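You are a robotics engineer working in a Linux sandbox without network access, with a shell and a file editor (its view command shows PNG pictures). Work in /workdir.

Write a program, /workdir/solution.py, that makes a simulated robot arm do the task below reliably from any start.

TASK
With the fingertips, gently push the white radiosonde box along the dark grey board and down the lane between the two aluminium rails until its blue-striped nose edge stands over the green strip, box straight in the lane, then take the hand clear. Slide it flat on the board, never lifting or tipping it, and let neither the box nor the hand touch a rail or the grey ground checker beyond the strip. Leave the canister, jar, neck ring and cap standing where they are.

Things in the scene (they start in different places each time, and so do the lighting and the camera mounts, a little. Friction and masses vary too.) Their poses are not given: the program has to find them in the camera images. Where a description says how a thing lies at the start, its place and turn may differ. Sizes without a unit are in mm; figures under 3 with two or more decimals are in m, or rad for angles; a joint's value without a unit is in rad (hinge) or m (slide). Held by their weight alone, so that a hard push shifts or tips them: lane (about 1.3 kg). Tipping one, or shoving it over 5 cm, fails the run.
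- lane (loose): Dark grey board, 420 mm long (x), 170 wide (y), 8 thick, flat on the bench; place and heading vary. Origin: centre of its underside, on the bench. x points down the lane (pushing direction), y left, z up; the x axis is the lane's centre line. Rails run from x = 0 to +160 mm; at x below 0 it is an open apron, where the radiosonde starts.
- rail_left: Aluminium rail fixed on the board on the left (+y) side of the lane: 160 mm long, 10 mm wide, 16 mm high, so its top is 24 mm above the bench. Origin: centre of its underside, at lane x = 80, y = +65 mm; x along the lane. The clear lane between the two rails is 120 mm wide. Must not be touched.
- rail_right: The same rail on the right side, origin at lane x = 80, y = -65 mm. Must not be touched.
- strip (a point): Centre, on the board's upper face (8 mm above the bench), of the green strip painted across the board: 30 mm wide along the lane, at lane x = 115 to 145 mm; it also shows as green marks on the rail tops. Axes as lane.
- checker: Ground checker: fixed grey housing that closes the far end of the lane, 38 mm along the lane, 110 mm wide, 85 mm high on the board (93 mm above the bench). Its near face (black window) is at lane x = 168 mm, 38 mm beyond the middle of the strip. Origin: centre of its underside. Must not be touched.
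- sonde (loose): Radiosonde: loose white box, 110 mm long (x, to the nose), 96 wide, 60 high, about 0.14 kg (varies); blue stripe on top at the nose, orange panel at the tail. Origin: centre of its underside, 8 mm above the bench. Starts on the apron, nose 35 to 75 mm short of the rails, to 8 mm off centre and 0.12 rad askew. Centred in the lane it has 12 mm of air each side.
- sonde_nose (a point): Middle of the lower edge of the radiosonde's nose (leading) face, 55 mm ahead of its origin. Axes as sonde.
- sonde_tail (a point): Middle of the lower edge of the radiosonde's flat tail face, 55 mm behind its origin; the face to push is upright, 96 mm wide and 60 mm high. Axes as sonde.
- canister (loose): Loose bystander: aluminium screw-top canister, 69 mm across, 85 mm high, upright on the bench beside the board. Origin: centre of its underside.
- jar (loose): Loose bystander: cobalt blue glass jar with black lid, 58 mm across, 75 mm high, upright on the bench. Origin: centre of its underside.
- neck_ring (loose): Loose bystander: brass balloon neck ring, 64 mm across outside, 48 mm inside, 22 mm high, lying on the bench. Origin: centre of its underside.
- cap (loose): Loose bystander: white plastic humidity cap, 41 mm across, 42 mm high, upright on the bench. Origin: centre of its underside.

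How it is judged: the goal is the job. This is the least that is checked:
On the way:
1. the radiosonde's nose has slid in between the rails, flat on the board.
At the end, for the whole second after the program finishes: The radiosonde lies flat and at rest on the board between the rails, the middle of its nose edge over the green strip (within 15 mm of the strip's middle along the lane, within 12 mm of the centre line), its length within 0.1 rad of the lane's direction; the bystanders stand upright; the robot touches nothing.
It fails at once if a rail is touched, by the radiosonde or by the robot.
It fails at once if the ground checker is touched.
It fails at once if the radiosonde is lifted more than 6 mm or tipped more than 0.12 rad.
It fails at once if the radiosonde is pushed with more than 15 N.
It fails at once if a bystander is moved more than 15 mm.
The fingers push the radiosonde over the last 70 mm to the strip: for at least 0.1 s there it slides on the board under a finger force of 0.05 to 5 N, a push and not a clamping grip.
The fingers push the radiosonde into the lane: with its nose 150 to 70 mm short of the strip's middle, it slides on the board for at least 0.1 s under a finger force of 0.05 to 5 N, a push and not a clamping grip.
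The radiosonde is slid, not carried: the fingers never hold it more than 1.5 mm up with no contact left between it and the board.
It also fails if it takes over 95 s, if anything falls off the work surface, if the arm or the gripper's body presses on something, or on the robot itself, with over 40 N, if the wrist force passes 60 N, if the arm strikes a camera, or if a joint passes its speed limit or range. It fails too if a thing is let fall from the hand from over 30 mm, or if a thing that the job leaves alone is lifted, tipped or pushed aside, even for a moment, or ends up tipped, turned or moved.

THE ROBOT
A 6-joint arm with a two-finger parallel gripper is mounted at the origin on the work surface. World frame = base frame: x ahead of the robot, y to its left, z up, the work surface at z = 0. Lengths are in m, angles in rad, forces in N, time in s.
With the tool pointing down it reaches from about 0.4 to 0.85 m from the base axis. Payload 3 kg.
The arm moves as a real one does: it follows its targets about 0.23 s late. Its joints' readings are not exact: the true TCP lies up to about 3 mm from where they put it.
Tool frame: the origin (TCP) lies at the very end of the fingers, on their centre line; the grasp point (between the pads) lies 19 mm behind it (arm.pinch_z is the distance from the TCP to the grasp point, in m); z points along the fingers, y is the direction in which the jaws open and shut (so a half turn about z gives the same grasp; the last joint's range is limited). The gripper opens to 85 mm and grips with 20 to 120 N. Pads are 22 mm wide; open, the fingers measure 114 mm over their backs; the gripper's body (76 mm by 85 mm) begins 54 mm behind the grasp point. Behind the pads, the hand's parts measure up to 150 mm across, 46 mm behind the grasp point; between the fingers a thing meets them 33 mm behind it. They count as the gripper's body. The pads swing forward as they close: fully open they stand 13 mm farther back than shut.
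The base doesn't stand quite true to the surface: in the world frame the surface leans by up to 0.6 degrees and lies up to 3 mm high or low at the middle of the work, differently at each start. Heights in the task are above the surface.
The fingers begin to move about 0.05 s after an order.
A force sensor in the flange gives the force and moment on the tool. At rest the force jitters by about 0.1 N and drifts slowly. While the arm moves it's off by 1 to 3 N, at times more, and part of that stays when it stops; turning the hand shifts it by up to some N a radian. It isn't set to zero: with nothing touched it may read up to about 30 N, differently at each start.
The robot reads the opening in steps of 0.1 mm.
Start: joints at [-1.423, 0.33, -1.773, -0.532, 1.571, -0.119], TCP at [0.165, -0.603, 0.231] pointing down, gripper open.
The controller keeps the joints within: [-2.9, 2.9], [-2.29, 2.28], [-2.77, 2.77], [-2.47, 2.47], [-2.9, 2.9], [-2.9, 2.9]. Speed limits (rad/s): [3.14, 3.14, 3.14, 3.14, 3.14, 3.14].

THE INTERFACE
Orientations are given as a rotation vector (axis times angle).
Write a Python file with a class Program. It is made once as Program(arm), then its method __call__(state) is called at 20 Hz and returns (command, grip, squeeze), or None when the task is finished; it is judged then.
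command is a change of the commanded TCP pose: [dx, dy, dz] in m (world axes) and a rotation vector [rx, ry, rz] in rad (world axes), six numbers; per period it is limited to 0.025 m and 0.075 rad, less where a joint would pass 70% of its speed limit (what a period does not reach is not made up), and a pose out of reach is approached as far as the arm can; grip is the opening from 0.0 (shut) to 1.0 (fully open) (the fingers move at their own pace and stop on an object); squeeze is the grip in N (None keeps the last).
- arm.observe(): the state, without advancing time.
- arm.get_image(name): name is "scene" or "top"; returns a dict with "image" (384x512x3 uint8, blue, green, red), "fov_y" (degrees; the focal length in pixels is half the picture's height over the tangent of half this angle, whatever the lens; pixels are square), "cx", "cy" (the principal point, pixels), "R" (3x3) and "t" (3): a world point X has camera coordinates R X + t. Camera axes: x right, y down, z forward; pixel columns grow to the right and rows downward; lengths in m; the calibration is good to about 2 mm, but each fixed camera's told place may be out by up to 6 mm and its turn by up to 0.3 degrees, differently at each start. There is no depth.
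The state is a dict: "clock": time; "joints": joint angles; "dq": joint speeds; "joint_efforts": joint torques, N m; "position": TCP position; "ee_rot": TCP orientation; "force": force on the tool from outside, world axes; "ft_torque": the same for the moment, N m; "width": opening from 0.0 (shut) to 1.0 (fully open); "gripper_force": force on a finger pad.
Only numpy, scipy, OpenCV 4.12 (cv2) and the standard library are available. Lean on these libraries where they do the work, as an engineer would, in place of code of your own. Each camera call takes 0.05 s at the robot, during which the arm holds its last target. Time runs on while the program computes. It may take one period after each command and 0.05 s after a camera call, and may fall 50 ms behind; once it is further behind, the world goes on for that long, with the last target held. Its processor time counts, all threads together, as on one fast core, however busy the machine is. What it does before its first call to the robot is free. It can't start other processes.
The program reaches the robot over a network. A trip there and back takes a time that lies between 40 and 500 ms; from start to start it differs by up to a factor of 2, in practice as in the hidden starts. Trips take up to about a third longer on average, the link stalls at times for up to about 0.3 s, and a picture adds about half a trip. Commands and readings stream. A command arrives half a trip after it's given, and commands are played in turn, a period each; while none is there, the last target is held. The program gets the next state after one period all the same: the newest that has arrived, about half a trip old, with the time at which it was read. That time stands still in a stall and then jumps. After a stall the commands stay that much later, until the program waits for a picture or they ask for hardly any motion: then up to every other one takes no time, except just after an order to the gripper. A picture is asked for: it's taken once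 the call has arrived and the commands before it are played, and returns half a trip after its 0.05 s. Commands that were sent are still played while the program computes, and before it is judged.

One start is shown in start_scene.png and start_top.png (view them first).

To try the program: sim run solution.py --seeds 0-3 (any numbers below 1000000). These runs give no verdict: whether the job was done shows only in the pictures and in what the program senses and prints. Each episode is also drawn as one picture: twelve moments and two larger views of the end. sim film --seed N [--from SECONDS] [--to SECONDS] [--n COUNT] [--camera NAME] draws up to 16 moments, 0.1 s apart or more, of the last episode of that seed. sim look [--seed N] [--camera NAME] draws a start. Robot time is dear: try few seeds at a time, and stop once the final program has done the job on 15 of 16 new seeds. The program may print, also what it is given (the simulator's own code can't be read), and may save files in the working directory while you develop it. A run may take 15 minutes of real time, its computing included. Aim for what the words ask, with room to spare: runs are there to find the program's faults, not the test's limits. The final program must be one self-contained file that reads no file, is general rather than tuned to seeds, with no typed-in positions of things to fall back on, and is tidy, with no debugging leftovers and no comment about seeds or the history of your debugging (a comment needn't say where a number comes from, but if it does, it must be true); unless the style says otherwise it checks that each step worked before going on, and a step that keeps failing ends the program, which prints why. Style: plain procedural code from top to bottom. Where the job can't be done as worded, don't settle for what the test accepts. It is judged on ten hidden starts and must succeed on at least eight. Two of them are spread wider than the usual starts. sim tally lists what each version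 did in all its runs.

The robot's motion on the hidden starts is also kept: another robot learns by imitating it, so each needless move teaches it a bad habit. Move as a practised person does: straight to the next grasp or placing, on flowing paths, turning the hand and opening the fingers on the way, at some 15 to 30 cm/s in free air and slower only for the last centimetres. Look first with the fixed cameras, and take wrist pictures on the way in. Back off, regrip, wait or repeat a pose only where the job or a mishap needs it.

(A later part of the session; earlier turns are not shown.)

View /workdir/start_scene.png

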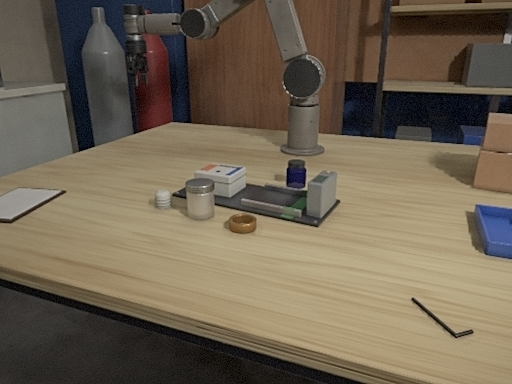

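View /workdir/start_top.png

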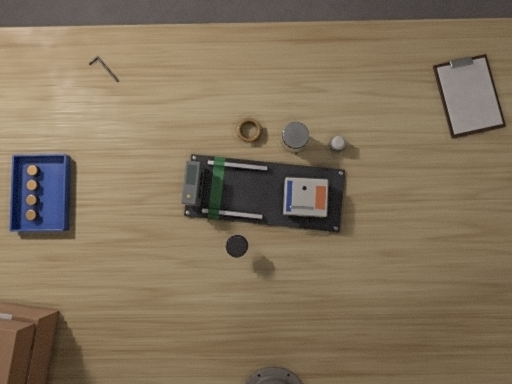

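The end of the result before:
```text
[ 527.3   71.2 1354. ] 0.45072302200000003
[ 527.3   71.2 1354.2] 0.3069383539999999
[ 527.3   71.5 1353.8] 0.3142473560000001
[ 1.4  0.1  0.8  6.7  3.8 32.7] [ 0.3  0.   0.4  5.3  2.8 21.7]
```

```bash
cd /workdir; cat solution.py; awk 'length>100' solution.py; sim run solution.py --seeds 1000-1003
```

```text
"""Push the radiosonde down the lane until its nose stands over the green strip.

The hand leans back with its fingers part open, so that two fingertips bear on the
tail face and the box follows the hand in both place and heading.

    1. Find the lane and the box in the top camera.
    2. Swing in behind the box and steer it up to the mouth of the lane.
    3. Look: this shows how the box really sits on the fingertips.
    4. Push it to the strip and take the hand back and up.
    5. Look: check the result.

A planar pose is (x, y, heading). A hand pose is (x, y, z, heading, lean) of the TCP.
Lengths are in m, angles in rad.
"""
import cv2
import numpy as np
from scipy.interpolate import BSpline
from scipy.ndimage import gaussian_filter1d
from scipy.optimize import least_squares
from scipy.spatial.transform import Rotation

PERIOD = 0.05

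# Scene. Heights are above the bench; x is along the lane.
BOARD_TOP, RAIL_TOP, SONDE_TOP = 0.008, 0.024, 0.068
HALF_LANE = 0.060
STRIP_X = 0.130
HALF_LENGTH, HALF_WIDTH = 0.055, 0.048
BLUE_X, ORANGE_X = 0.043, -0.037     # middles of the markings on the sonde's top

# Vision.
MIN_EDGE_SLOPE = 2000   # grey levels per metre across an edge
MIN_FIT = 0.55          # share of a model's edges that the picture must show
GOOD_FIT = 0.80         # share that ends the search

# Hand.
OPENING = 0.68          # spreads the fingertips over most of the tail face
LEAN = 0.35             # only the fingertips can reach the box
PUSH_HEIGHT = 0.030     # low on the tail face, but above the rail tops
TIP_AHEAD = 0.008       # leading edge of the leaning fingertips, ahead of the TCP

# Motion.
AIR_SPEED, TOUCH_SPEED, PUSH_SPEED = 0.28, 0.045, 0.08
ACCELERATION = 0.5
RUN_UP = 0.022          # level stretch behind the tail, longer than the camera's error
STEER_LEAD = 0.005      # steering starts this early in case the box is nearer than seen
MOUTH_X = -0.012        # the nose stops here for the look before the rails
NOSE_SLOPE, TAIL_SLOPE = 0.55, 0.15  # most sideways travel per forward travel

# Checks.
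MIN_CLEARANCE = 0.002
MAX_FORCE = 10.0        # N, change from the reading at the start of a move
MAX_HAND_MISS, MAX_SONDE_MISS = 0.008, 0.025
GOAL_ALONG, GOAL_ACROSS, GOAL_TURN = 0.010, 0.009, 0.07
TRIES = 3


class Failure(Exception):
    """A step did not work; the message says why."""


# ---------------------------------------------------------------- planar poses

def wrap(angle):
    return (angle + np.pi) % (2 * np.pi) - np.pi


def place(pose, points):
    """Points given in the frame of `pose`, in the frame that `pose` is given in."""
    c, s = np.cos(pose[2]), np.sin(pose[2])
    return np.asarray(points) @ np.array([[c, s], [-s, c]]) + pose[:2]


def compose(frame, pose):
    return np.append(place(frame, pose[:2]), frame[2] + pose[2])


def relative(frame, pose):
    """`pose` as seen from `frame`."""
    offset = place(np.array([0, 0, -frame[2]]), pose[:2] - frame[:2])
    return np.append(offset, wrap(pose[2] - frame[2]))


def nose_of(sonde):
    return place(sonde, [HALF_LENGTH, 0])


# ---------------------------------------------------------------- vision

def focal_length(shot):
    return shot["image"].shape[0] / 2 / np.tan(np.radians(shot["fov_y"]) / 2)


def to_pixels(shot, points):
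    cam = points @ shot["R"].T + shot["t"]
    return cam[..., :2] / cam[..., 2:] * focal_length(shot) + [shot["cx"], shot["cy"]]


def to_plane(shot, pixels, height):
    """World x, y of pixels that show things at the given height."""
    eye = -shot["R"].T @ shot["t"]
    flat = (pixels - [shot["cx"], shot["cy"]]) / focal_length(shot)
    rays = np.column_stack([flat, np.ones(len(flat))]) @ shot["R"]
    return (eye + rays * (height - eye[2]) / rays[:, 2:])[:, :2]


def sample(shot, picture, flat, height):
    """The picture's values at a grid of world x, y at the given height."""
    points = np.dstack([flat, np.broadcast_to(height, flat.shape[:2])])
    pixels = to_pixels(shot, points).astype(np.float32)
    return cv2.remap(picture, pixels, None, cv2.INTER_CUBIC, borderMode=cv2.BORDER_REPLICATE)


def brightness(shot):
    return cv2.cvtColor(shot["image"], cv2.COLOR_BGR2GRAY).astype(np.float32)


def stripes(shot, mask):
    """Poses, heading across the patch, of the patches in a mask shaped like the blue stripe."""
    poses = []
    outlines, _ = cv2.findContours(mask.astype(np.uint8), cv2.RETR_LIST, cv2.CHAIN_APPROX_SIMPLE)
    for outline in outlines:
        if cv2.contourArea(outline) < 15:
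            continue
        millimetres = 1000 * to_plane(shot, outline[:, 0].astype(float), SONDE_TOP)
        (x, y), sides, degrees = cv2.minAreaRect(millimetres.astype(np.float32))
        if 60 < max(sides) < 95 and min(sides) < 25:
            heading = np.radians(degrees if sides[0] < sides[1] else degrees + 90)
            poses.append(np.array([x / 1000, y / 1000, heading]))
    return poses


def rectangle(x0, x1, y0, y1, height, bright):
    """Points along a rectangle's sides: rows of x, y, z and the normal to the bright side."""
    sign = 1 if bright else -1
    rows = []
    for x in np.arange(x0 + 0.004, x1 - 0.003, 0.003):
        rows += [(x, y0, height, 0, sign), (x, y1, height, 0, -sign)]
    for y in np.arange(y0 + 0.004, y1 - 0.003, 0.003):
        rows += [(x0, y, height, sign, 0), (x1, y, height, -sign, 0)]
    return np.array(rows)


LANE_EDGES = np.vstack([
    rectangle(-0.210, 0.210, -0.085, 0.085, BOARD_TOP, bright=False),
    rectangle(0.0, 0.160, 0.060, 0.070, RAIL_TOP, bright=True),
    rectangle(0.0, 0.160, -0.070, -0.060, RAIL_TOP, bright=True),
    rectangle(0.115, 0.145, -0.085, 0.085, BOARD_TOP, bright=True)])
SONDE_EDGES = np.vstack([
    rectangle(-HALF_LENGTH, HALF_LENGTH, -HALF_WIDTH, HALF_WIDTH, SONDE_TOP, bright=True),
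    rectangle(BLUE_X - 0.0065, BLUE_X + 0.0065, -0.040, 0.040, SONDE_TOP, bright=False),
    rectangle(ORANGE_X - 0.013, ORANGE_X + 0.013, -0.030, 0.030, SONDE_TOP, bright=False)])


def edge_offsets(shot, grey, edges, pose, reach):
    """For each model point: how far along its normal the picture's edge lies, if any does."""
    step = 0.00025
    along = np.arange(-reach, reach + step / 2, step)
    flat = place(pose, edges[:, None, :2] + along[:, None] * edges[:, None, 3:])
    profiles = sample(shot, grey, flat, edges[:, 2:3])
    slopes = gaussian_filter1d(profiles, 0.001 / step, axis=1, order=1, mode="nearest") / step
    best = slopes.argmax(axis=1)
    found = (slopes.max(axis=1) > MIN_EDGE_SLOPE) & (best > 0) & (best < len(along) - 1)
    return along[best], found


def fit_edges(shot, edges, pose, reaches):
    """Refine a pose on the picture's edges. Also returns the share of the model that fits."""
    grey = brightness(shot)
    x, y, _, nx, ny = edges.T
    jacobian = np.column_stack([nx, ny, x * ny - y * nx])
    share = 0.0
    for reach in reaches:
        offsets, found = edge_offsets(shot, grey, edges, pose, reach)
        if found.sum() < 20:
            return pose, 0.0
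        rows, wanted = jacobian[found], offsets[found]
        fit = least_squares(lambda move: 1000 * (rows @ move - wanted), np.zeros(3),
                            jac=lambda move: 1000 * rows, loss="cauchy", f_scale=200 * reach)
        pose = compose(pose, fit.x)
        share = np.sum(np.abs(fit.fun) < 2.0) / len(edges)
    return pose, share


def best_fit(fits):
    """The pose of the best of some (pose, share) fits, or None if even that one is poor."""
    pose, share = max(fits, key=lambda fit: fit[1], default=(None, 0))
    return pose if share > MIN_FIT else None


def find_sonde(shot):
    """World pose of the sonde, or None: a blue stripe with orange behind it, then its edges."""
    b, g, r = cv2.split(cv2.GaussianBlur(shot["image"].astype(np.float32), (0, 0), 0.7))
    blueness = (b - r) / (b + g + r + 30)
    redness = (r - g) / (b + g + r + 30)
    fits = []
    for level in (0.06, 0.02, 0.10, -0.02, 0.14):
        for stripe in stripes(shot, blueness > level):
            for turn in (0, np.pi):
                guess = compose(stripe + [0, 0, turn], [-BLUE_X, 0, 0])
                panel = place(guess, [[[ORANGE_X, 0]]])
                if sample(shot, redness, panel, SONDE_TOP).item() > 0.04:
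                    fits.append(fit_edges(shot, SONDE_EDGES, guess, (0.008, 0.005, 0.004)))
        if any(share > GOOD_FIT for _, share in fits):
            break
    return best_fit(fits)


def find_lane(shot, sonde):
    """World pose of the lane, or None: a dark board with bright rails, then its edges."""
    cell = 0.003
    x, y = np.meshgrid(np.arange(-75, 76) * cell, np.arange(-33, 34) * cell)
    board = (np.abs(x) < 0.210) & (np.abs(y) < 0.085)
    rails = (np.abs(x - 0.080) < 0.080) & (np.abs(np.abs(y) - 0.065) < 0.005)
    checker = (x > 0.172) & (np.abs(y) < 0.057)
    template = np.select([checker, rails, board], [0.6, 1, 0], 1).astype(np.float32)
    around = np.dstack(np.meshgrid(np.arange(-60, 140) * cell, np.arange(-48, 49) * cell))
    # Paint out the white sonde, or the template's dark board would shy away from it.
    grey = brightness(shot)
    corners = np.array([[1, 1], [1, -1], [-1, -1], [-1, 1]]) * [HALF_LENGTH, HALF_WIDTH]
    top = place(sonde, 1.1 * corners)
    outline = to_pixels(shot, np.column_stack([top, np.full(4, SONDE_TOP)]))
    ahead = sample(shot, grey, place(sonde, [[[HALF_LENGTH + 0.040, 0]]]), BOARD_TOP)
    cv2.fillConvexPoly(grey, outline.round().astype(np.int32), ahead.item())
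    matches = []
    for turn in np.linspace(-0.36, 0.36, 19):
        frame = sonde + [0, 0, turn]
        view = sample(shot, grey, place(frame, around), BOARD_TOP)
        _, score, _, (column, row) = cv2.minMaxLoc(
            cv2.matchTemplate(view, template, cv2.TM_CCOEFF_NORMED))
        centre = around[row + template.shape[0] // 2, column + template.shape[1] // 2]
        matches.append((score, compose(frame, [*centre, 0])))
    _, guess = max(matches, key=lambda match: match[0])
    rough, _ = fit_edges(shot, LANE_EDGES, guess, (0.010, 0.006))
    # Shadows at the board's ends can pass for edges, so try several places along the lane.
    return best_fit([fit_edges(shot, LANE_EDGES, compose(rough, [shift, 0, 0]), (0.006, 0.004))
                     for shift in np.linspace(-0.018, 0.018, 7)])


def look(arm, lane=None):
    """The lane's world pose, found unless it is given, and the sonde's pose in the lane."""
    for _ in range(TRIES):
        shot = arm.get_image("top")
        sonde = find_sonde(shot)
        if sonde is None:
            continue
        if lane is None:
            lane = find_lane(shot, sonde)
        if lane is not None:
            return lane, relative(lane, sonde)
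    raise Failure("the top camera does not show the radiosonde and the lane clearly")


# ---------------------------------------------------------------- paths

def steer(sonde, nose_goal):
    """Sonde poses, in the lane's frame, that bring it to the centre line and the goal.

    The nose is centred first, as it meets the rails first; the tail follows.
    """
    nose_x, nose_y = nose_of(sonde)
    tail_y = place(sonde, [-HALF_LENGTH, 0])[1]
    nose_run = max(0.012, -nose_x / 3)
    stations, step = np.linspace(nose_x, max(nose_goal, nose_x + 0.001), 150, retstep=True)
    track = []
    for x in stations:
        heading = np.arcsin((nose_y - tail_y) / (2 * HALF_LENGTH))
        track.append(compose(np.array([x, nose_y, heading]), [-HALF_LENGTH, 0, 0]))
        nose_y += step * np.clip(-nose_y / nose_run, heading - NOSE_SLOPE, heading + NOSE_SLOPE)
        tail_y += step * np.clip(-tail_y / 0.035, heading - TAIL_SLOPE, heading + TAIL_SLOPE)
    return np.array(track)


def rail_clearance(track):
    """Least distance between the sonde's sides and the rails along a track."""
    along = np.linspace(-HALF_LENGTH, HALF_LENGTH, 56)
    sides = [(x, y) for x in along for y in (-HALF_WIDTH, HALF_WIDTH)]
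    x, y = np.vstack([place(pose, sides) for pose in track]).T
    return np.hypot(np.minimum(x, 0), np.maximum(HALF_LANE - np.abs(y), 0)).min()


def hand_at(pose, back=0.0, height=PUSH_HEIGHT):
    """Pushing pose of the hand at a planar pose, optionally drawn back and raised."""
    return np.array([*place(pose, [-back, 0]), height, pose[2], LEAN])


def planar(hand):
    return hand[[0, 1, 3]]


def pushing_path(lane, track, hold):
    """Hand poses for a track of the sonde; `hold` is the hand's pose in the sonde's frame.

    A pushed box squares up to the two fingertips, so any angle between them is faded out.
    """
    fade = np.exp(-(track[:, 0] - track[0, 0]) / 0.020)
    return np.array([hand_at(compose(compose(lane, pose), hold * [1, 1, left]))
                     for pose, left in zip(track, fade)])


def curve(controls):
    """Smooth path of hand poses from the first control pose to the last."""
    degree = min(3, len(controls) - 1)
    knots = np.r_[[0] * degree, np.linspace(0, 1, len(controls) - degree + 1), [1] * degree]
    return BSpline(knots, np.array(controls), degree)(np.linspace(0, 1, 200))


def approach_legs(hand, touching):
    """Over the bystanders, down behind the tail, and level up to the touching pose."""
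    touch = planar(touching)
    swing = curve([hand, hand_at(touch, 0.085, 0.8 * hand[2]), hand_at(touch, 0.065, 0.09),
                   hand_at(touch, 0.050), hand_at(touch, RUN_UP)])
    run_up = curve([hand_at(touch, RUN_UP), hand_at(touch)])
    return [(swing, AIR_SPEED), (run_up, TOUCH_SPEED)]


def retreat_legs(hand):
    """Straight back off the tail, then up and out of the camera's view of the box."""
    end = planar(hand)
    away = curve([hand, hand_at(end, 0.030), hand_at(end, 0.060, 0.06),
                  hand_at(end, 0.130, 0.14)])
    return [(away, AIR_SPEED)]


def timed(legs):
    """One hand pose per period along legs of (path, top speed), from rest to rest."""
    path = np.vstack([poses for poses, _ in legs])
    speed = np.concatenate([np.full(len(poses), top) for poses, top in legs])
    steps = np.linalg.norm(np.diff(path, axis=0) * [1, 1, 1, 0.1, 0.1], axis=1) + 1e-9
    speed[[0, -1]] = 0
    for i, step in enumerate(steps):
        speed[i + 1] = min(speed[i + 1], np.sqrt(speed[i] ** 2 + 2 * ACCELERATION * step))
    for i, step in reversed(list(enumerate(steps))):
        speed[i] = min(speed[i], np.sqrt(speed[i + 1] ** 2 + 2 * ACCELERATION * step))
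    times = np.r_[0, np.cumsum(2 * steps / (speed[:-1] + speed[1:]))]
    ticks = np.arange(-PERIOD, times[-1] + 3 * PERIOD, PERIOD)
    poses = np.column_stack([np.interp(ticks, times, column) for column in path.T])
    return gaussian_filter1d(poses, 1.0, axis=0, mode="nearest", radius=2)


# ---------------------------------------------------------------- motion

def orientation(hand):
    """Tool orientation: jaws across the heading, fingertips ahead of the wrist."""
    return Rotation.from_euler("ZY", [hand[3], np.pi - hand[4]])


def hand_of(state):
    """Hand pose that the arm reports."""
    axes = Rotation.from_rotvec(state["ee_rot"]).as_matrix()
    heading = np.arctan2(-axes[0, 1], axes[1, 1])
    lean = np.arcsin(axes[0, 2] * np.cos(heading) + axes[1, 2] * np.sin(heading))
    return np.array([*state["position"], heading, lean])


def move(arm, hand, legs):
    """Command the hand along the legs, watching the force. Returns the last commanded pose."""
    resting = arm.observe()["force"]
    for target in timed(legs):
        turn = (orientation(target) * orientation(hand).inv()).as_rotvec()
        state = yield np.r_[target[:3] - hand[:3], turn], OPENING, None
        hand = target
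        if np.linalg.norm(state["force"] - resting) > MAX_FORCE:
            raise Failure("the hand met more resistance than a sliding box gives")
    return hand


def hold_still(periods):
    for _ in range(periods):
        yield np.zeros(6), OPENING, None


def describe(sonde):
    x, y = 1000 * (nose_of(sonde) - [STRIP_X, 0])
    return (f"nose {x:+.1f} mm from the strip's middle, {y:+.1f} mm off the centre line, "
            f"{sonde[2]:+.3f} rad askew")


# ---------------------------------------------------------------- the job

def push_sonde(arm):
    # 1. Find the lane and the sonde. `sonde` is always in the lane's frame.
    lane, sonde = look(arm)
    print("start:", describe(sonde))
    hand = hand_of(arm.observe())
    lane[2] = hand[3] + wrap(lane[2] - hand[3])

    # 2. Swing in behind the tail and steer the nose to the mouth of the lane.
    hold = np.array([-HALF_LENGTH - TIP_AHEAD, 0, 0])
    track = steer(compose(sonde, [-STEER_LEAD, 0, 0]), MOUTH_X)
    path = pushing_path(lane, track, hold)
    hand = yield from move(arm, hand, approach_legs(hand, path[0]) + [(path, TOUCH_SPEED)])
    yield from hold_still(2)

    # 3. See how the sonde sits on the fingertips.
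    _, sonde = look(arm, lane)
    print("mouth:", describe(sonde))
    if np.linalg.norm(arm.observe()["position"] - hand[:3]) > MAX_HAND_MISS:
        raise Failure("the hand did not get to where it was sent")
    if np.linalg.norm(sonde[:2] - track[-1, :2]) > MAX_SONDE_MISS:
        yield from move(arm, hand, retreat_legs(hand))
        raise Failure("the radiosonde did not follow the fingers")
    pushing = hand

    for attempt in range(TRIES):
        # 4. Push it down the lane to the strip and take the hand clear.
        track = steer(sonde, STRIP_X)
        if rail_clearance(track) < MIN_CLEARANCE:
            if attempt == 0:
                yield from move(arm, hand, retreat_legs(hand))
            raise Failure("the radiosonde would not clear the rails")
        hold = relative(compose(lane, sonde), planar(pushing))
        path = pushing_path(lane, track, hold)
        way_in = approach_legs(hand, path[0]) if attempt else []
        pushing = yield from move(arm, hand, way_in + [(path, PUSH_SPEED)])
        hand = yield from move(arm, pushing, retreat_legs(pushing))

        # 5. Check the result. Only a sonde that stopped short can be pushed again.
        _, sonde = look(arm, lane)
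        along, across = nose_of(sonde) - [STRIP_X, 0]
        if abs(along) < GOAL_ALONG and abs(across) < GOAL_ACROSS and abs(sonde[2]) < GOAL_TURN:
            print("done:", describe(sonde))
            return
        if along > -GOAL_ALONG:
            break
    raise Failure("the radiosonde ended off its mark: " + describe(sonde))


class Program:
    def __init__(self, arm):
        self.steps = push_sonde(arm)
        self.started = False

    def __call__(self, state):
        try:
            command = self.steps.send(state if self.started else None)
        except StopIteration:
            return None
        except Failure as failure:
            print("stopped:", failure)
            return None
        self.started = True
        return command
seed 1000: ran (11.78 s, 0.17 s of it while the program computed)
  peaks (forces smoothed over 0.04 s; joint_speed as a share of its limit): {'wrist_N': 1.06, 'joint_speed': 0.35}
  printed:
    start: nose -183.2 mm from the strip's middle, -0.4 mm off the centre line, +0.062 rad askew
    mouth: nose -139.0 mm from the strip's middle, +0.4 mm off the centre line, +0.021 rad askew
    done: nose +0.9 mm from the strip's middle, +0.5 mm off the centre line, +0.001 rad askew
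seed 1001: ran (12.92 s, 0.17 s of it while the program computed)
  peaks (forces smoothed over 0.04 s; joint_speed as a share of its limit): {'wrist_N': 1.27, 'joint_speed': 0.25}
  printed:
    start: nose -201.4 mm from the strip's middle, -10.7 mm off the centre line, -0.097 rad askew
    mouth: nose -148.8 mm from the strip's middle, -2.3 mm off the centre line, -0.014 rad askew
    done: nose +2.7 mm from the strip's middle, -0.5 mm off the centre line, -0.004 rad askew
seed 1002: ran (11.83 s, 0.17 s of it while the program computed)
  peaks (forces smoothed over 0.04 s; joint_speed as a share of its limit): {'wrist_N': 1.3, 'joint_speed': 0.28}
  printed:
    start: nose -191.9 mm from the strip's middle, -4.2 mm off the centre line, -0.088 rad askew
    mouth: nose -147.8 mm from the strip's middle, +0.6 mm off the centre line, -0.007 rad askew
    done: nose +2.1 mm from the strip's middle, +1.3 mm off the centre line, +0.004 rad askew
seed 1003: ran (11.67 s, 0.17 s of it while the program computed)
  peaks (forces smoothed over 0.04 s; joint_speed as a share of its limit): {'wrist_N': 1.42, 'joint_speed': 0.27}
  printed:
    start: nose -174.6 mm from the strip's middle, +5.1 mm off the centre line, +0.024 rad askew
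    mouth: nose -140.6 mm from the strip's middle, +0.3 mm off the centre line, -0.001 rad askew
    done: nose +0.4 mm from the strip's middle, -0.1 mm off the centre line, +0.000 rad askew
seed 1000 drawn, picture: /workdir/pics/film_18_1000.png
seed 1001 drawn, picture: /workdir/pics/film_18_1001.png
seed 1002 drawn, picture: /workdir/pics/film_18_1002.png
seed 1003 drawn, picture: /workdir/pics/film_18_1003.png
4 run
```

```bash
cd /workdir; sim run solution.py --seeds 1004-1009 | grep -v drawn; sim run solution.py --seeds 1010-1015 | grep -v drawn; python3 - <<'E'
import cv2,glob,numpy as np
fs=[glob.glob(f'pics/film_*_{s}.png')[0] for s in range(1000,1016)]
T=[];S=[]
for f in fs:
    im=cv2.imread(f); a=im[675:900,0:300]
    top=im[675:,:600][100:330,130:470]; first=cv2.resize(im[70:170,60:240],(360,200)); last=cv2.resize(im[675:,600:][140:340,120:480],(360,200))
    T.append(cv2.resize(top,None,fx=1.35,fy=1.35,interpolation=cv2.INTER_CUBIC)); S.append(np.vstack([first,last]))
for n,L in(('T',T),('S',S)): cv2.imwrite(n+'.png',np.vstack([np.hstack(L[i:i+4]) for i in range(0,16,4)]))
E
sim tally
```

View /workdir/T.png

View /workdir/S.png

```text
seed 1004: ran (12.17 s, 0.21 s of it while the program computed)
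  peaks (forces smoothed over 0.04 s; joint_speed as a share of its limit): {'wrist_N': 1.04, 'joint_speed': 0.27}
  printed:
    start: nose -179.5 mm from the strip's middle, +6.5 mm off the centre line, +0.015 rad askew
    mouth: nose -148.6 mm from the strip's middle, +1.1 mm off the centre line, -0.012 rad askew
    done: nose -0.9 mm from the strip's middle, -0.2 mm off the centre line, -0.002 rad askew
seed 1005: ran (12.47 s, 0.2 s of it while the program computed)
  peaks (forces smoothed over 0.04 s; joint_speed as a share of its limit): {'wrist_N': 1.31, 'joint_speed': 0.28}
  printed:
    start: nose -171.6 mm from the strip's middle, +7.7 mm off the centre line, +0.002 rad askew
    mouth: nose -147.2 mm from the strip's middle, +2.6 mm off the centre line, -0.019 rad askew
    done: nose +1.2 mm from the strip's middle, +2.4 mm off the centre line, +0.001 rad askew
seed 1006: ran (10.88 s, 0.17 s of it while the program computed)
  peaks (forces smoothed over 0.04 s; joint_speed as a share of its limit): {'wrist_N': 0.78, 'joint_speed': 0.33}
  printed:
    start: nose -173.3 mm from the strip's middle, -3.9 mm off the centre line, -0.033 rad askew
    mouth: nose -143.2 mm from the strip's middle, +0.0 mm off the centre line, -0.001 rad askew
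    done: nose +0.9 mm from the strip's middle, +1.2 mm off the centre line, +0.004 rad askew
seed 1007: ran (12.06 s, 0.17 s of it while the program computed)
  peaks (forces smoothed over 0.04 s; joint_speed as a share of its limit): {'wrist_N': 0.85, 'joint_speed': 0.34}
  printed:
    start: nose -180.1 mm from the strip's middle, +3.5 mm off the centre line, -0.071 rad askew
    mouth: nose -146.3 mm from the strip's middle, +3.0 mm off the centre line, -0.023 rad askew
    done: nose +1.1 mm from the strip's middle, +2.9 mm off the centre line, +0.007 rad askew
seed 1008: ran (12.66 s, 0.11 s of it while the program computed)
  peaks (forces smoothed over 0.04 s; joint_speed as a share of its limit): {'wrist_N': 1.47, 'joint_speed': 0.22}
  printed:
    start: nose -165.7 mm from the strip's middle, -0.6 mm off the centre line, -0.116 rad askew
    mouth: nose -144.6 mm from the strip's middle, +0.2 mm off the centre line, -0.061 rad askew
    done: nose +1.5 mm from the strip's middle, +1.0 mm off the centre line, -0.001 rad askew
seed 1009: ran (11.17 s, 0.06 s of it while the program computed)
  peaks (forces smoothed over 0.04 s; joint_speed as a share of its limit): {'wrist_N': 0.82, 'joint_speed': 0.28}
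  printed:
    start: nose -172.0 mm from the strip's middle, +2.5 mm off the centre line, +0.002 rad askew
    mouth: nose -145.7 mm from the strip's middle, +1.7 mm off the centre line, +0.003 rad askew
    done: nose +0.6 mm from the strip's middle, +2.8 mm off the centre line, +0.008 rad askew
6 run
seed 1010: ran (12.82 s, 0.75 s of it while the program computed)
  peaks (forces smoothed over 0.04 s; joint_speed as a share of its limit): {'wrist_N': 1.26, 'joint_speed': 0.23}
  printed:
    start: nose -170.3 mm from the strip's middle, +4.4 mm off the centre line, +0.015 rad askew
    mouth: nose -140.1 mm from the strip's middle, +0.3 mm off the centre line, -0.006 rad askew
    done: nose +1.0 mm from the strip's middle, +0.6 mm off the centre line, +0.002 rad askew
seed 1011: ran (12.52 s, 0.65 s of it while the program computed)
  peaks (forces smoothed over 0.04 s; joint_speed as a share of its limit): {'wrist_N': 1.15, 'joint_speed': 0.25}
  printed:
    start: nose -201.1 mm from the strip's middle, +5.8 mm off the centre line, +0.116 rad askew
    mouth: nose -139.5 mm from the strip's middle, +0.7 mm off the centre line, +0.016 rad askew
    done: nose +2.2 mm from the strip's middle, +1.0 mm off the centre line, +0.003 rad askew
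seed 1012: ran (12.47 s, 0.52 s of it while the program computed)
  peaks (forces smoothed over 0.04 s; joint_speed as a share of its limit): {'wrist_N': 1.57, 'joint_speed': 0.24}
  printed:
    start: nose -184.5 mm from the strip's middle, -2.0 mm off the centre line, -0.087 rad askew
    mouth: nose -143.8 mm from the strip's middle, -0.0 mm off the centre line, -0.021 rad askew
    done: nose +0.9 mm from the strip's middle, -0.4 mm off the centre line, -0.001 rad askew
seed 1013: ran (11.05 s, 0.24 s of it while the program computed)
  peaks (forces smoothed over 0.04 s; joint_speed as a share of its limit): {'wrist_N': 1.34, 'joint_speed': 0.26}
  printed:
    start: nose -176.6 mm from the strip's middle, -3.4 mm off the centre line, +0.019 rad askew
    mouth: nose -141.3 mm from the strip's middle, -1.7 mm off the centre line, +0.012 rad askew
    done: nose +1.9 mm from the strip's middle, +0.3 mm off the centre line, -0.000 rad askew
seed 1014: ran (11.79 s, 0.12 s of it while the program computed)
  peaks (forces smoothed over 0.04 s; joint_speed as a share of its limit): {'wrist_N': 1.28, 'joint_speed': 0.24}
  printed:
    start: nose -183.7 mm from the strip's middle, -2.4 mm off the centre line, +0.037 rad askew
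    mouth: nose -138.9 mm from the strip's middle, -0.5 mm off the centre line, +0.017 rad askew
    done: nose +0.6 mm from the strip's middle, +1.1 mm off the centre line, +0.000 rad askew
seed 1015: ran (11.97 s, 0.05 s of it while the program computed)
  peaks (forces smoothed over 0.04 s; joint_speed as a share of its limit): {'wrist_N': 0.93, 'joint_speed': 0.45}
  printed:
    start: nose -204.3 mm from the strip's middle, -2.4 mm off the centre line, +0.046 rad askew
    mouth: nose -140.8 mm from the strip's middle, +2.0 mm off the centre line, +0.010 rad askew
    done: nose +2.5 mm from the strip's middle, -1.8 mm off the centre line, -0.000 rad askew
6 run
version 1, cap.py: 6 runs, on seeds 0-5; peak wrist force 0 N, highest fall 0 mm, largest shift of a thing to be left alone 0 mm
version 2, dev.py: 1 runs, on seeds 3; peak wrist force 1 N, highest fall 0 mm, largest shift of a thing to be left alone 0 mm
version 3, dev.py: 5 runs, on seeds 28,37,53,58,60; peak wrist force 1 N, highest fall 0 mm, largest shift of a thing to be left alone 0 mm
version 4, stress.py: 2 runs, on seeds 13,59; peak wrist force 1 N, highest fall 0 mm, largest shift of a thing to be left alone 0 mm
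version 5, solution.py as it stands: 16 runs, on seeds 1000-1015; peak wrist force 2 N, highest fall 0 mm, largest shift of a thing to be left alone 0 mm
```

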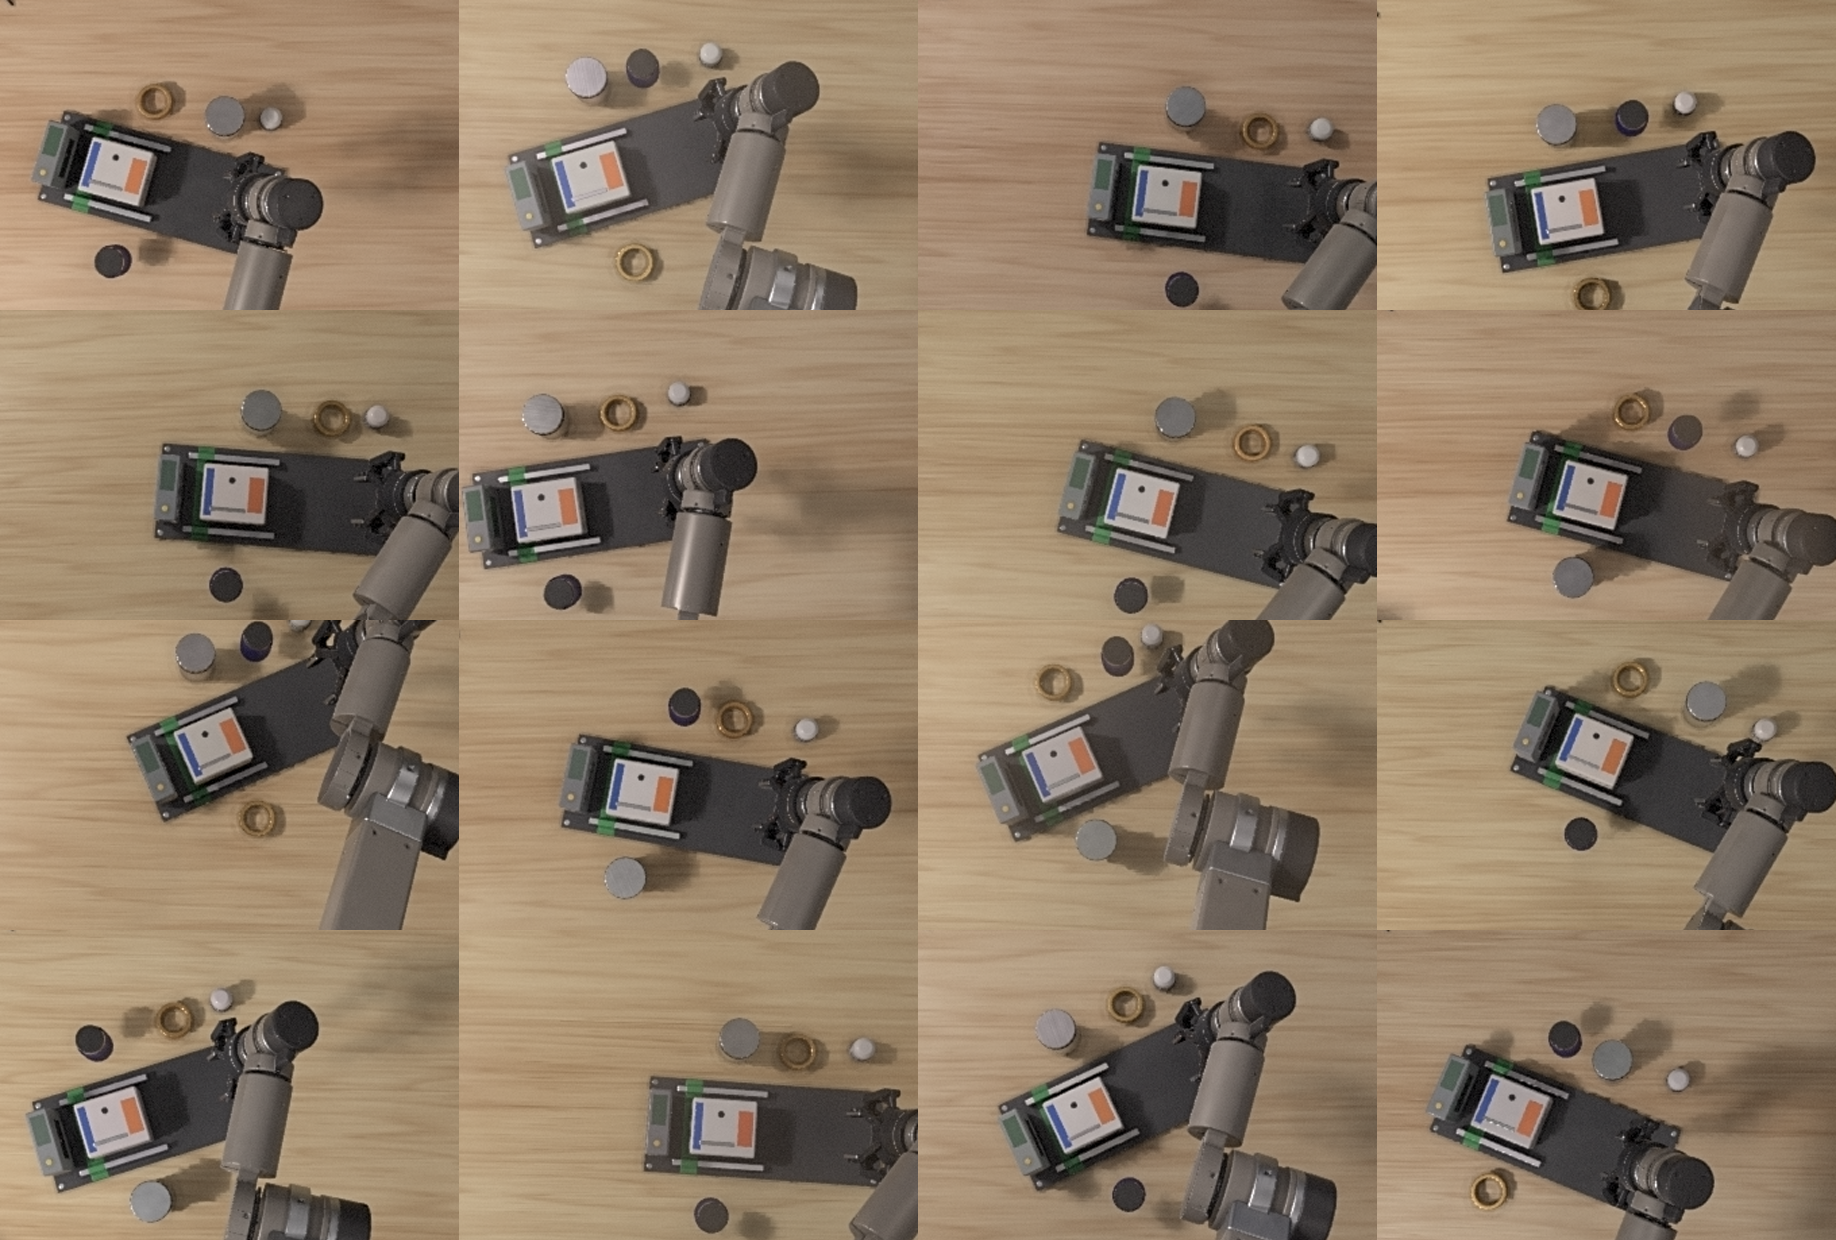

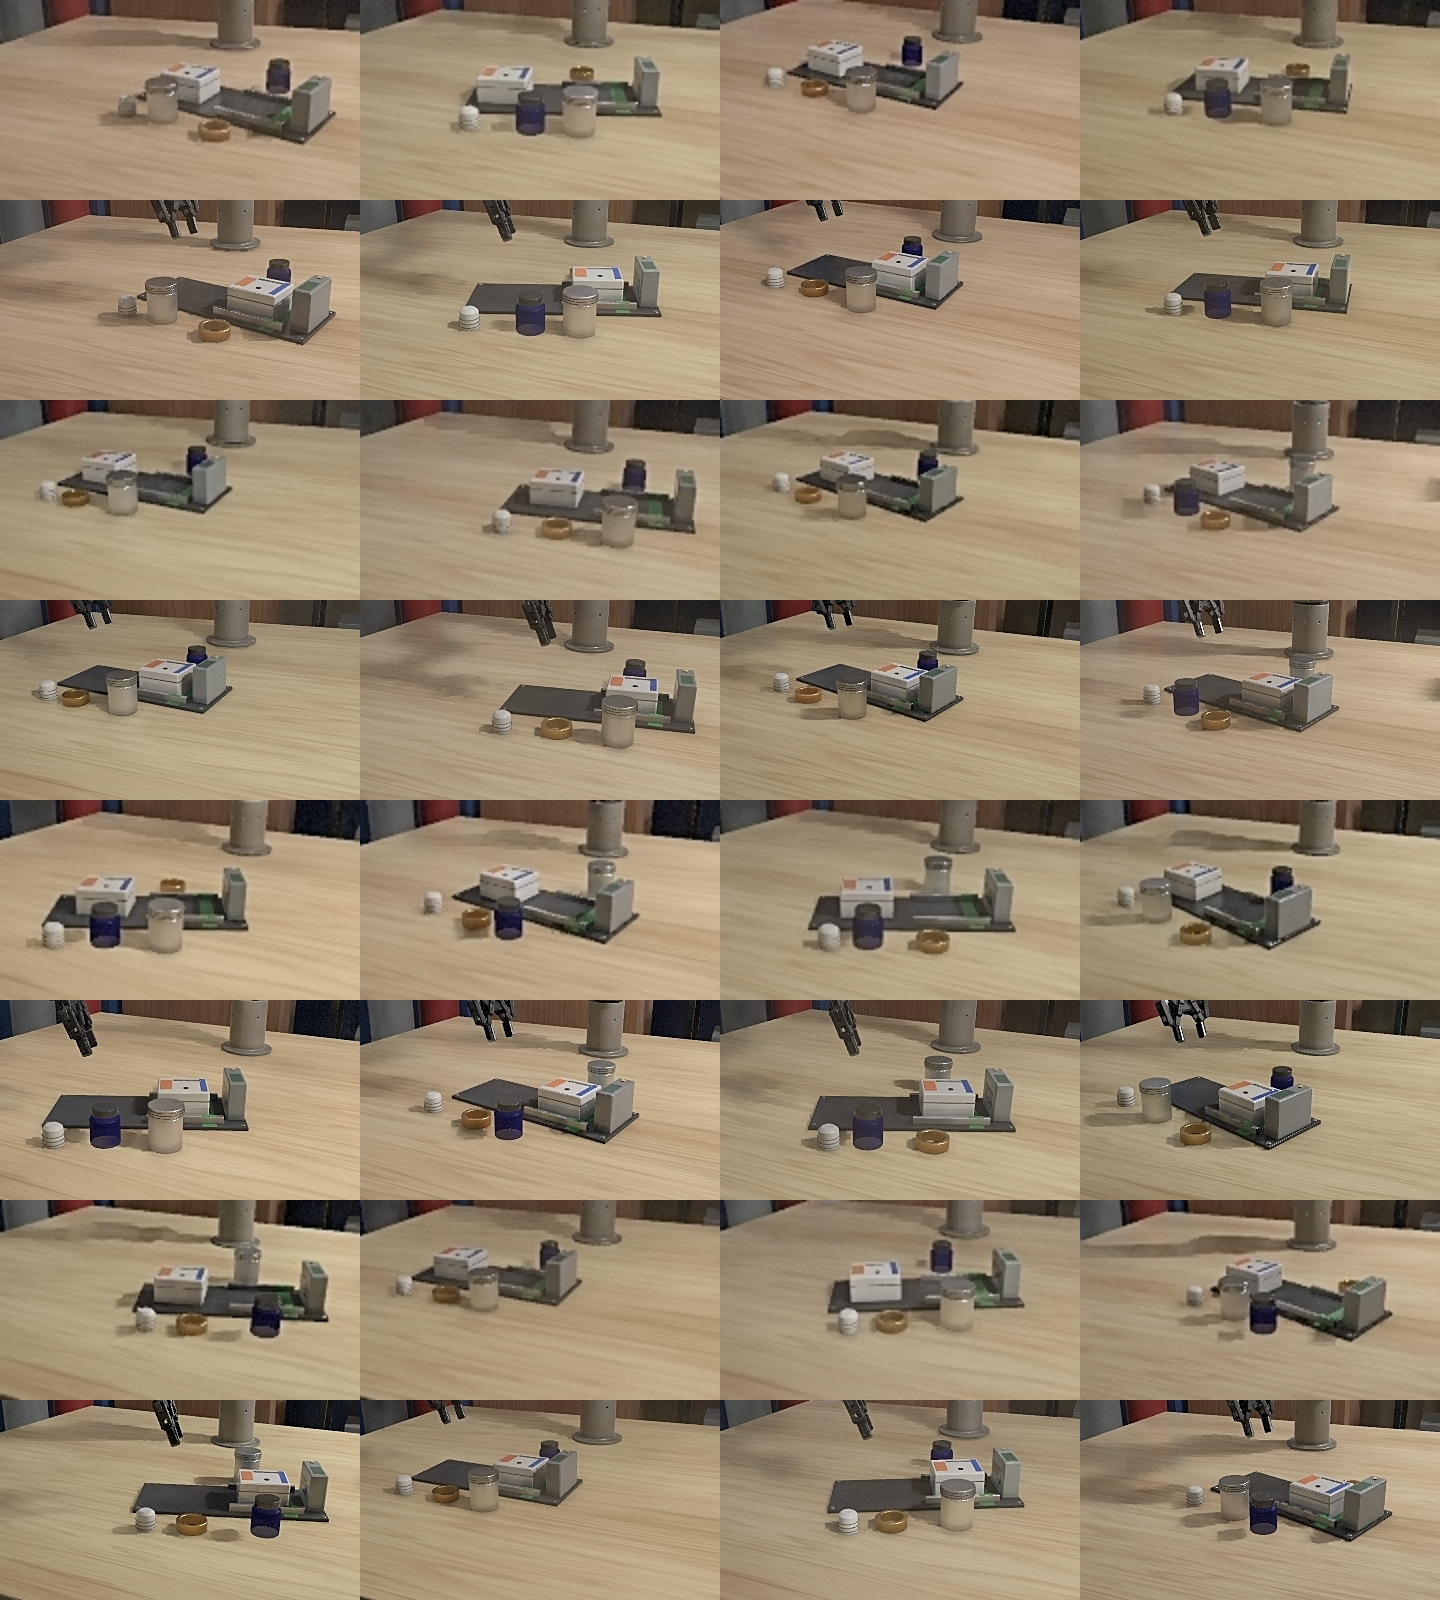

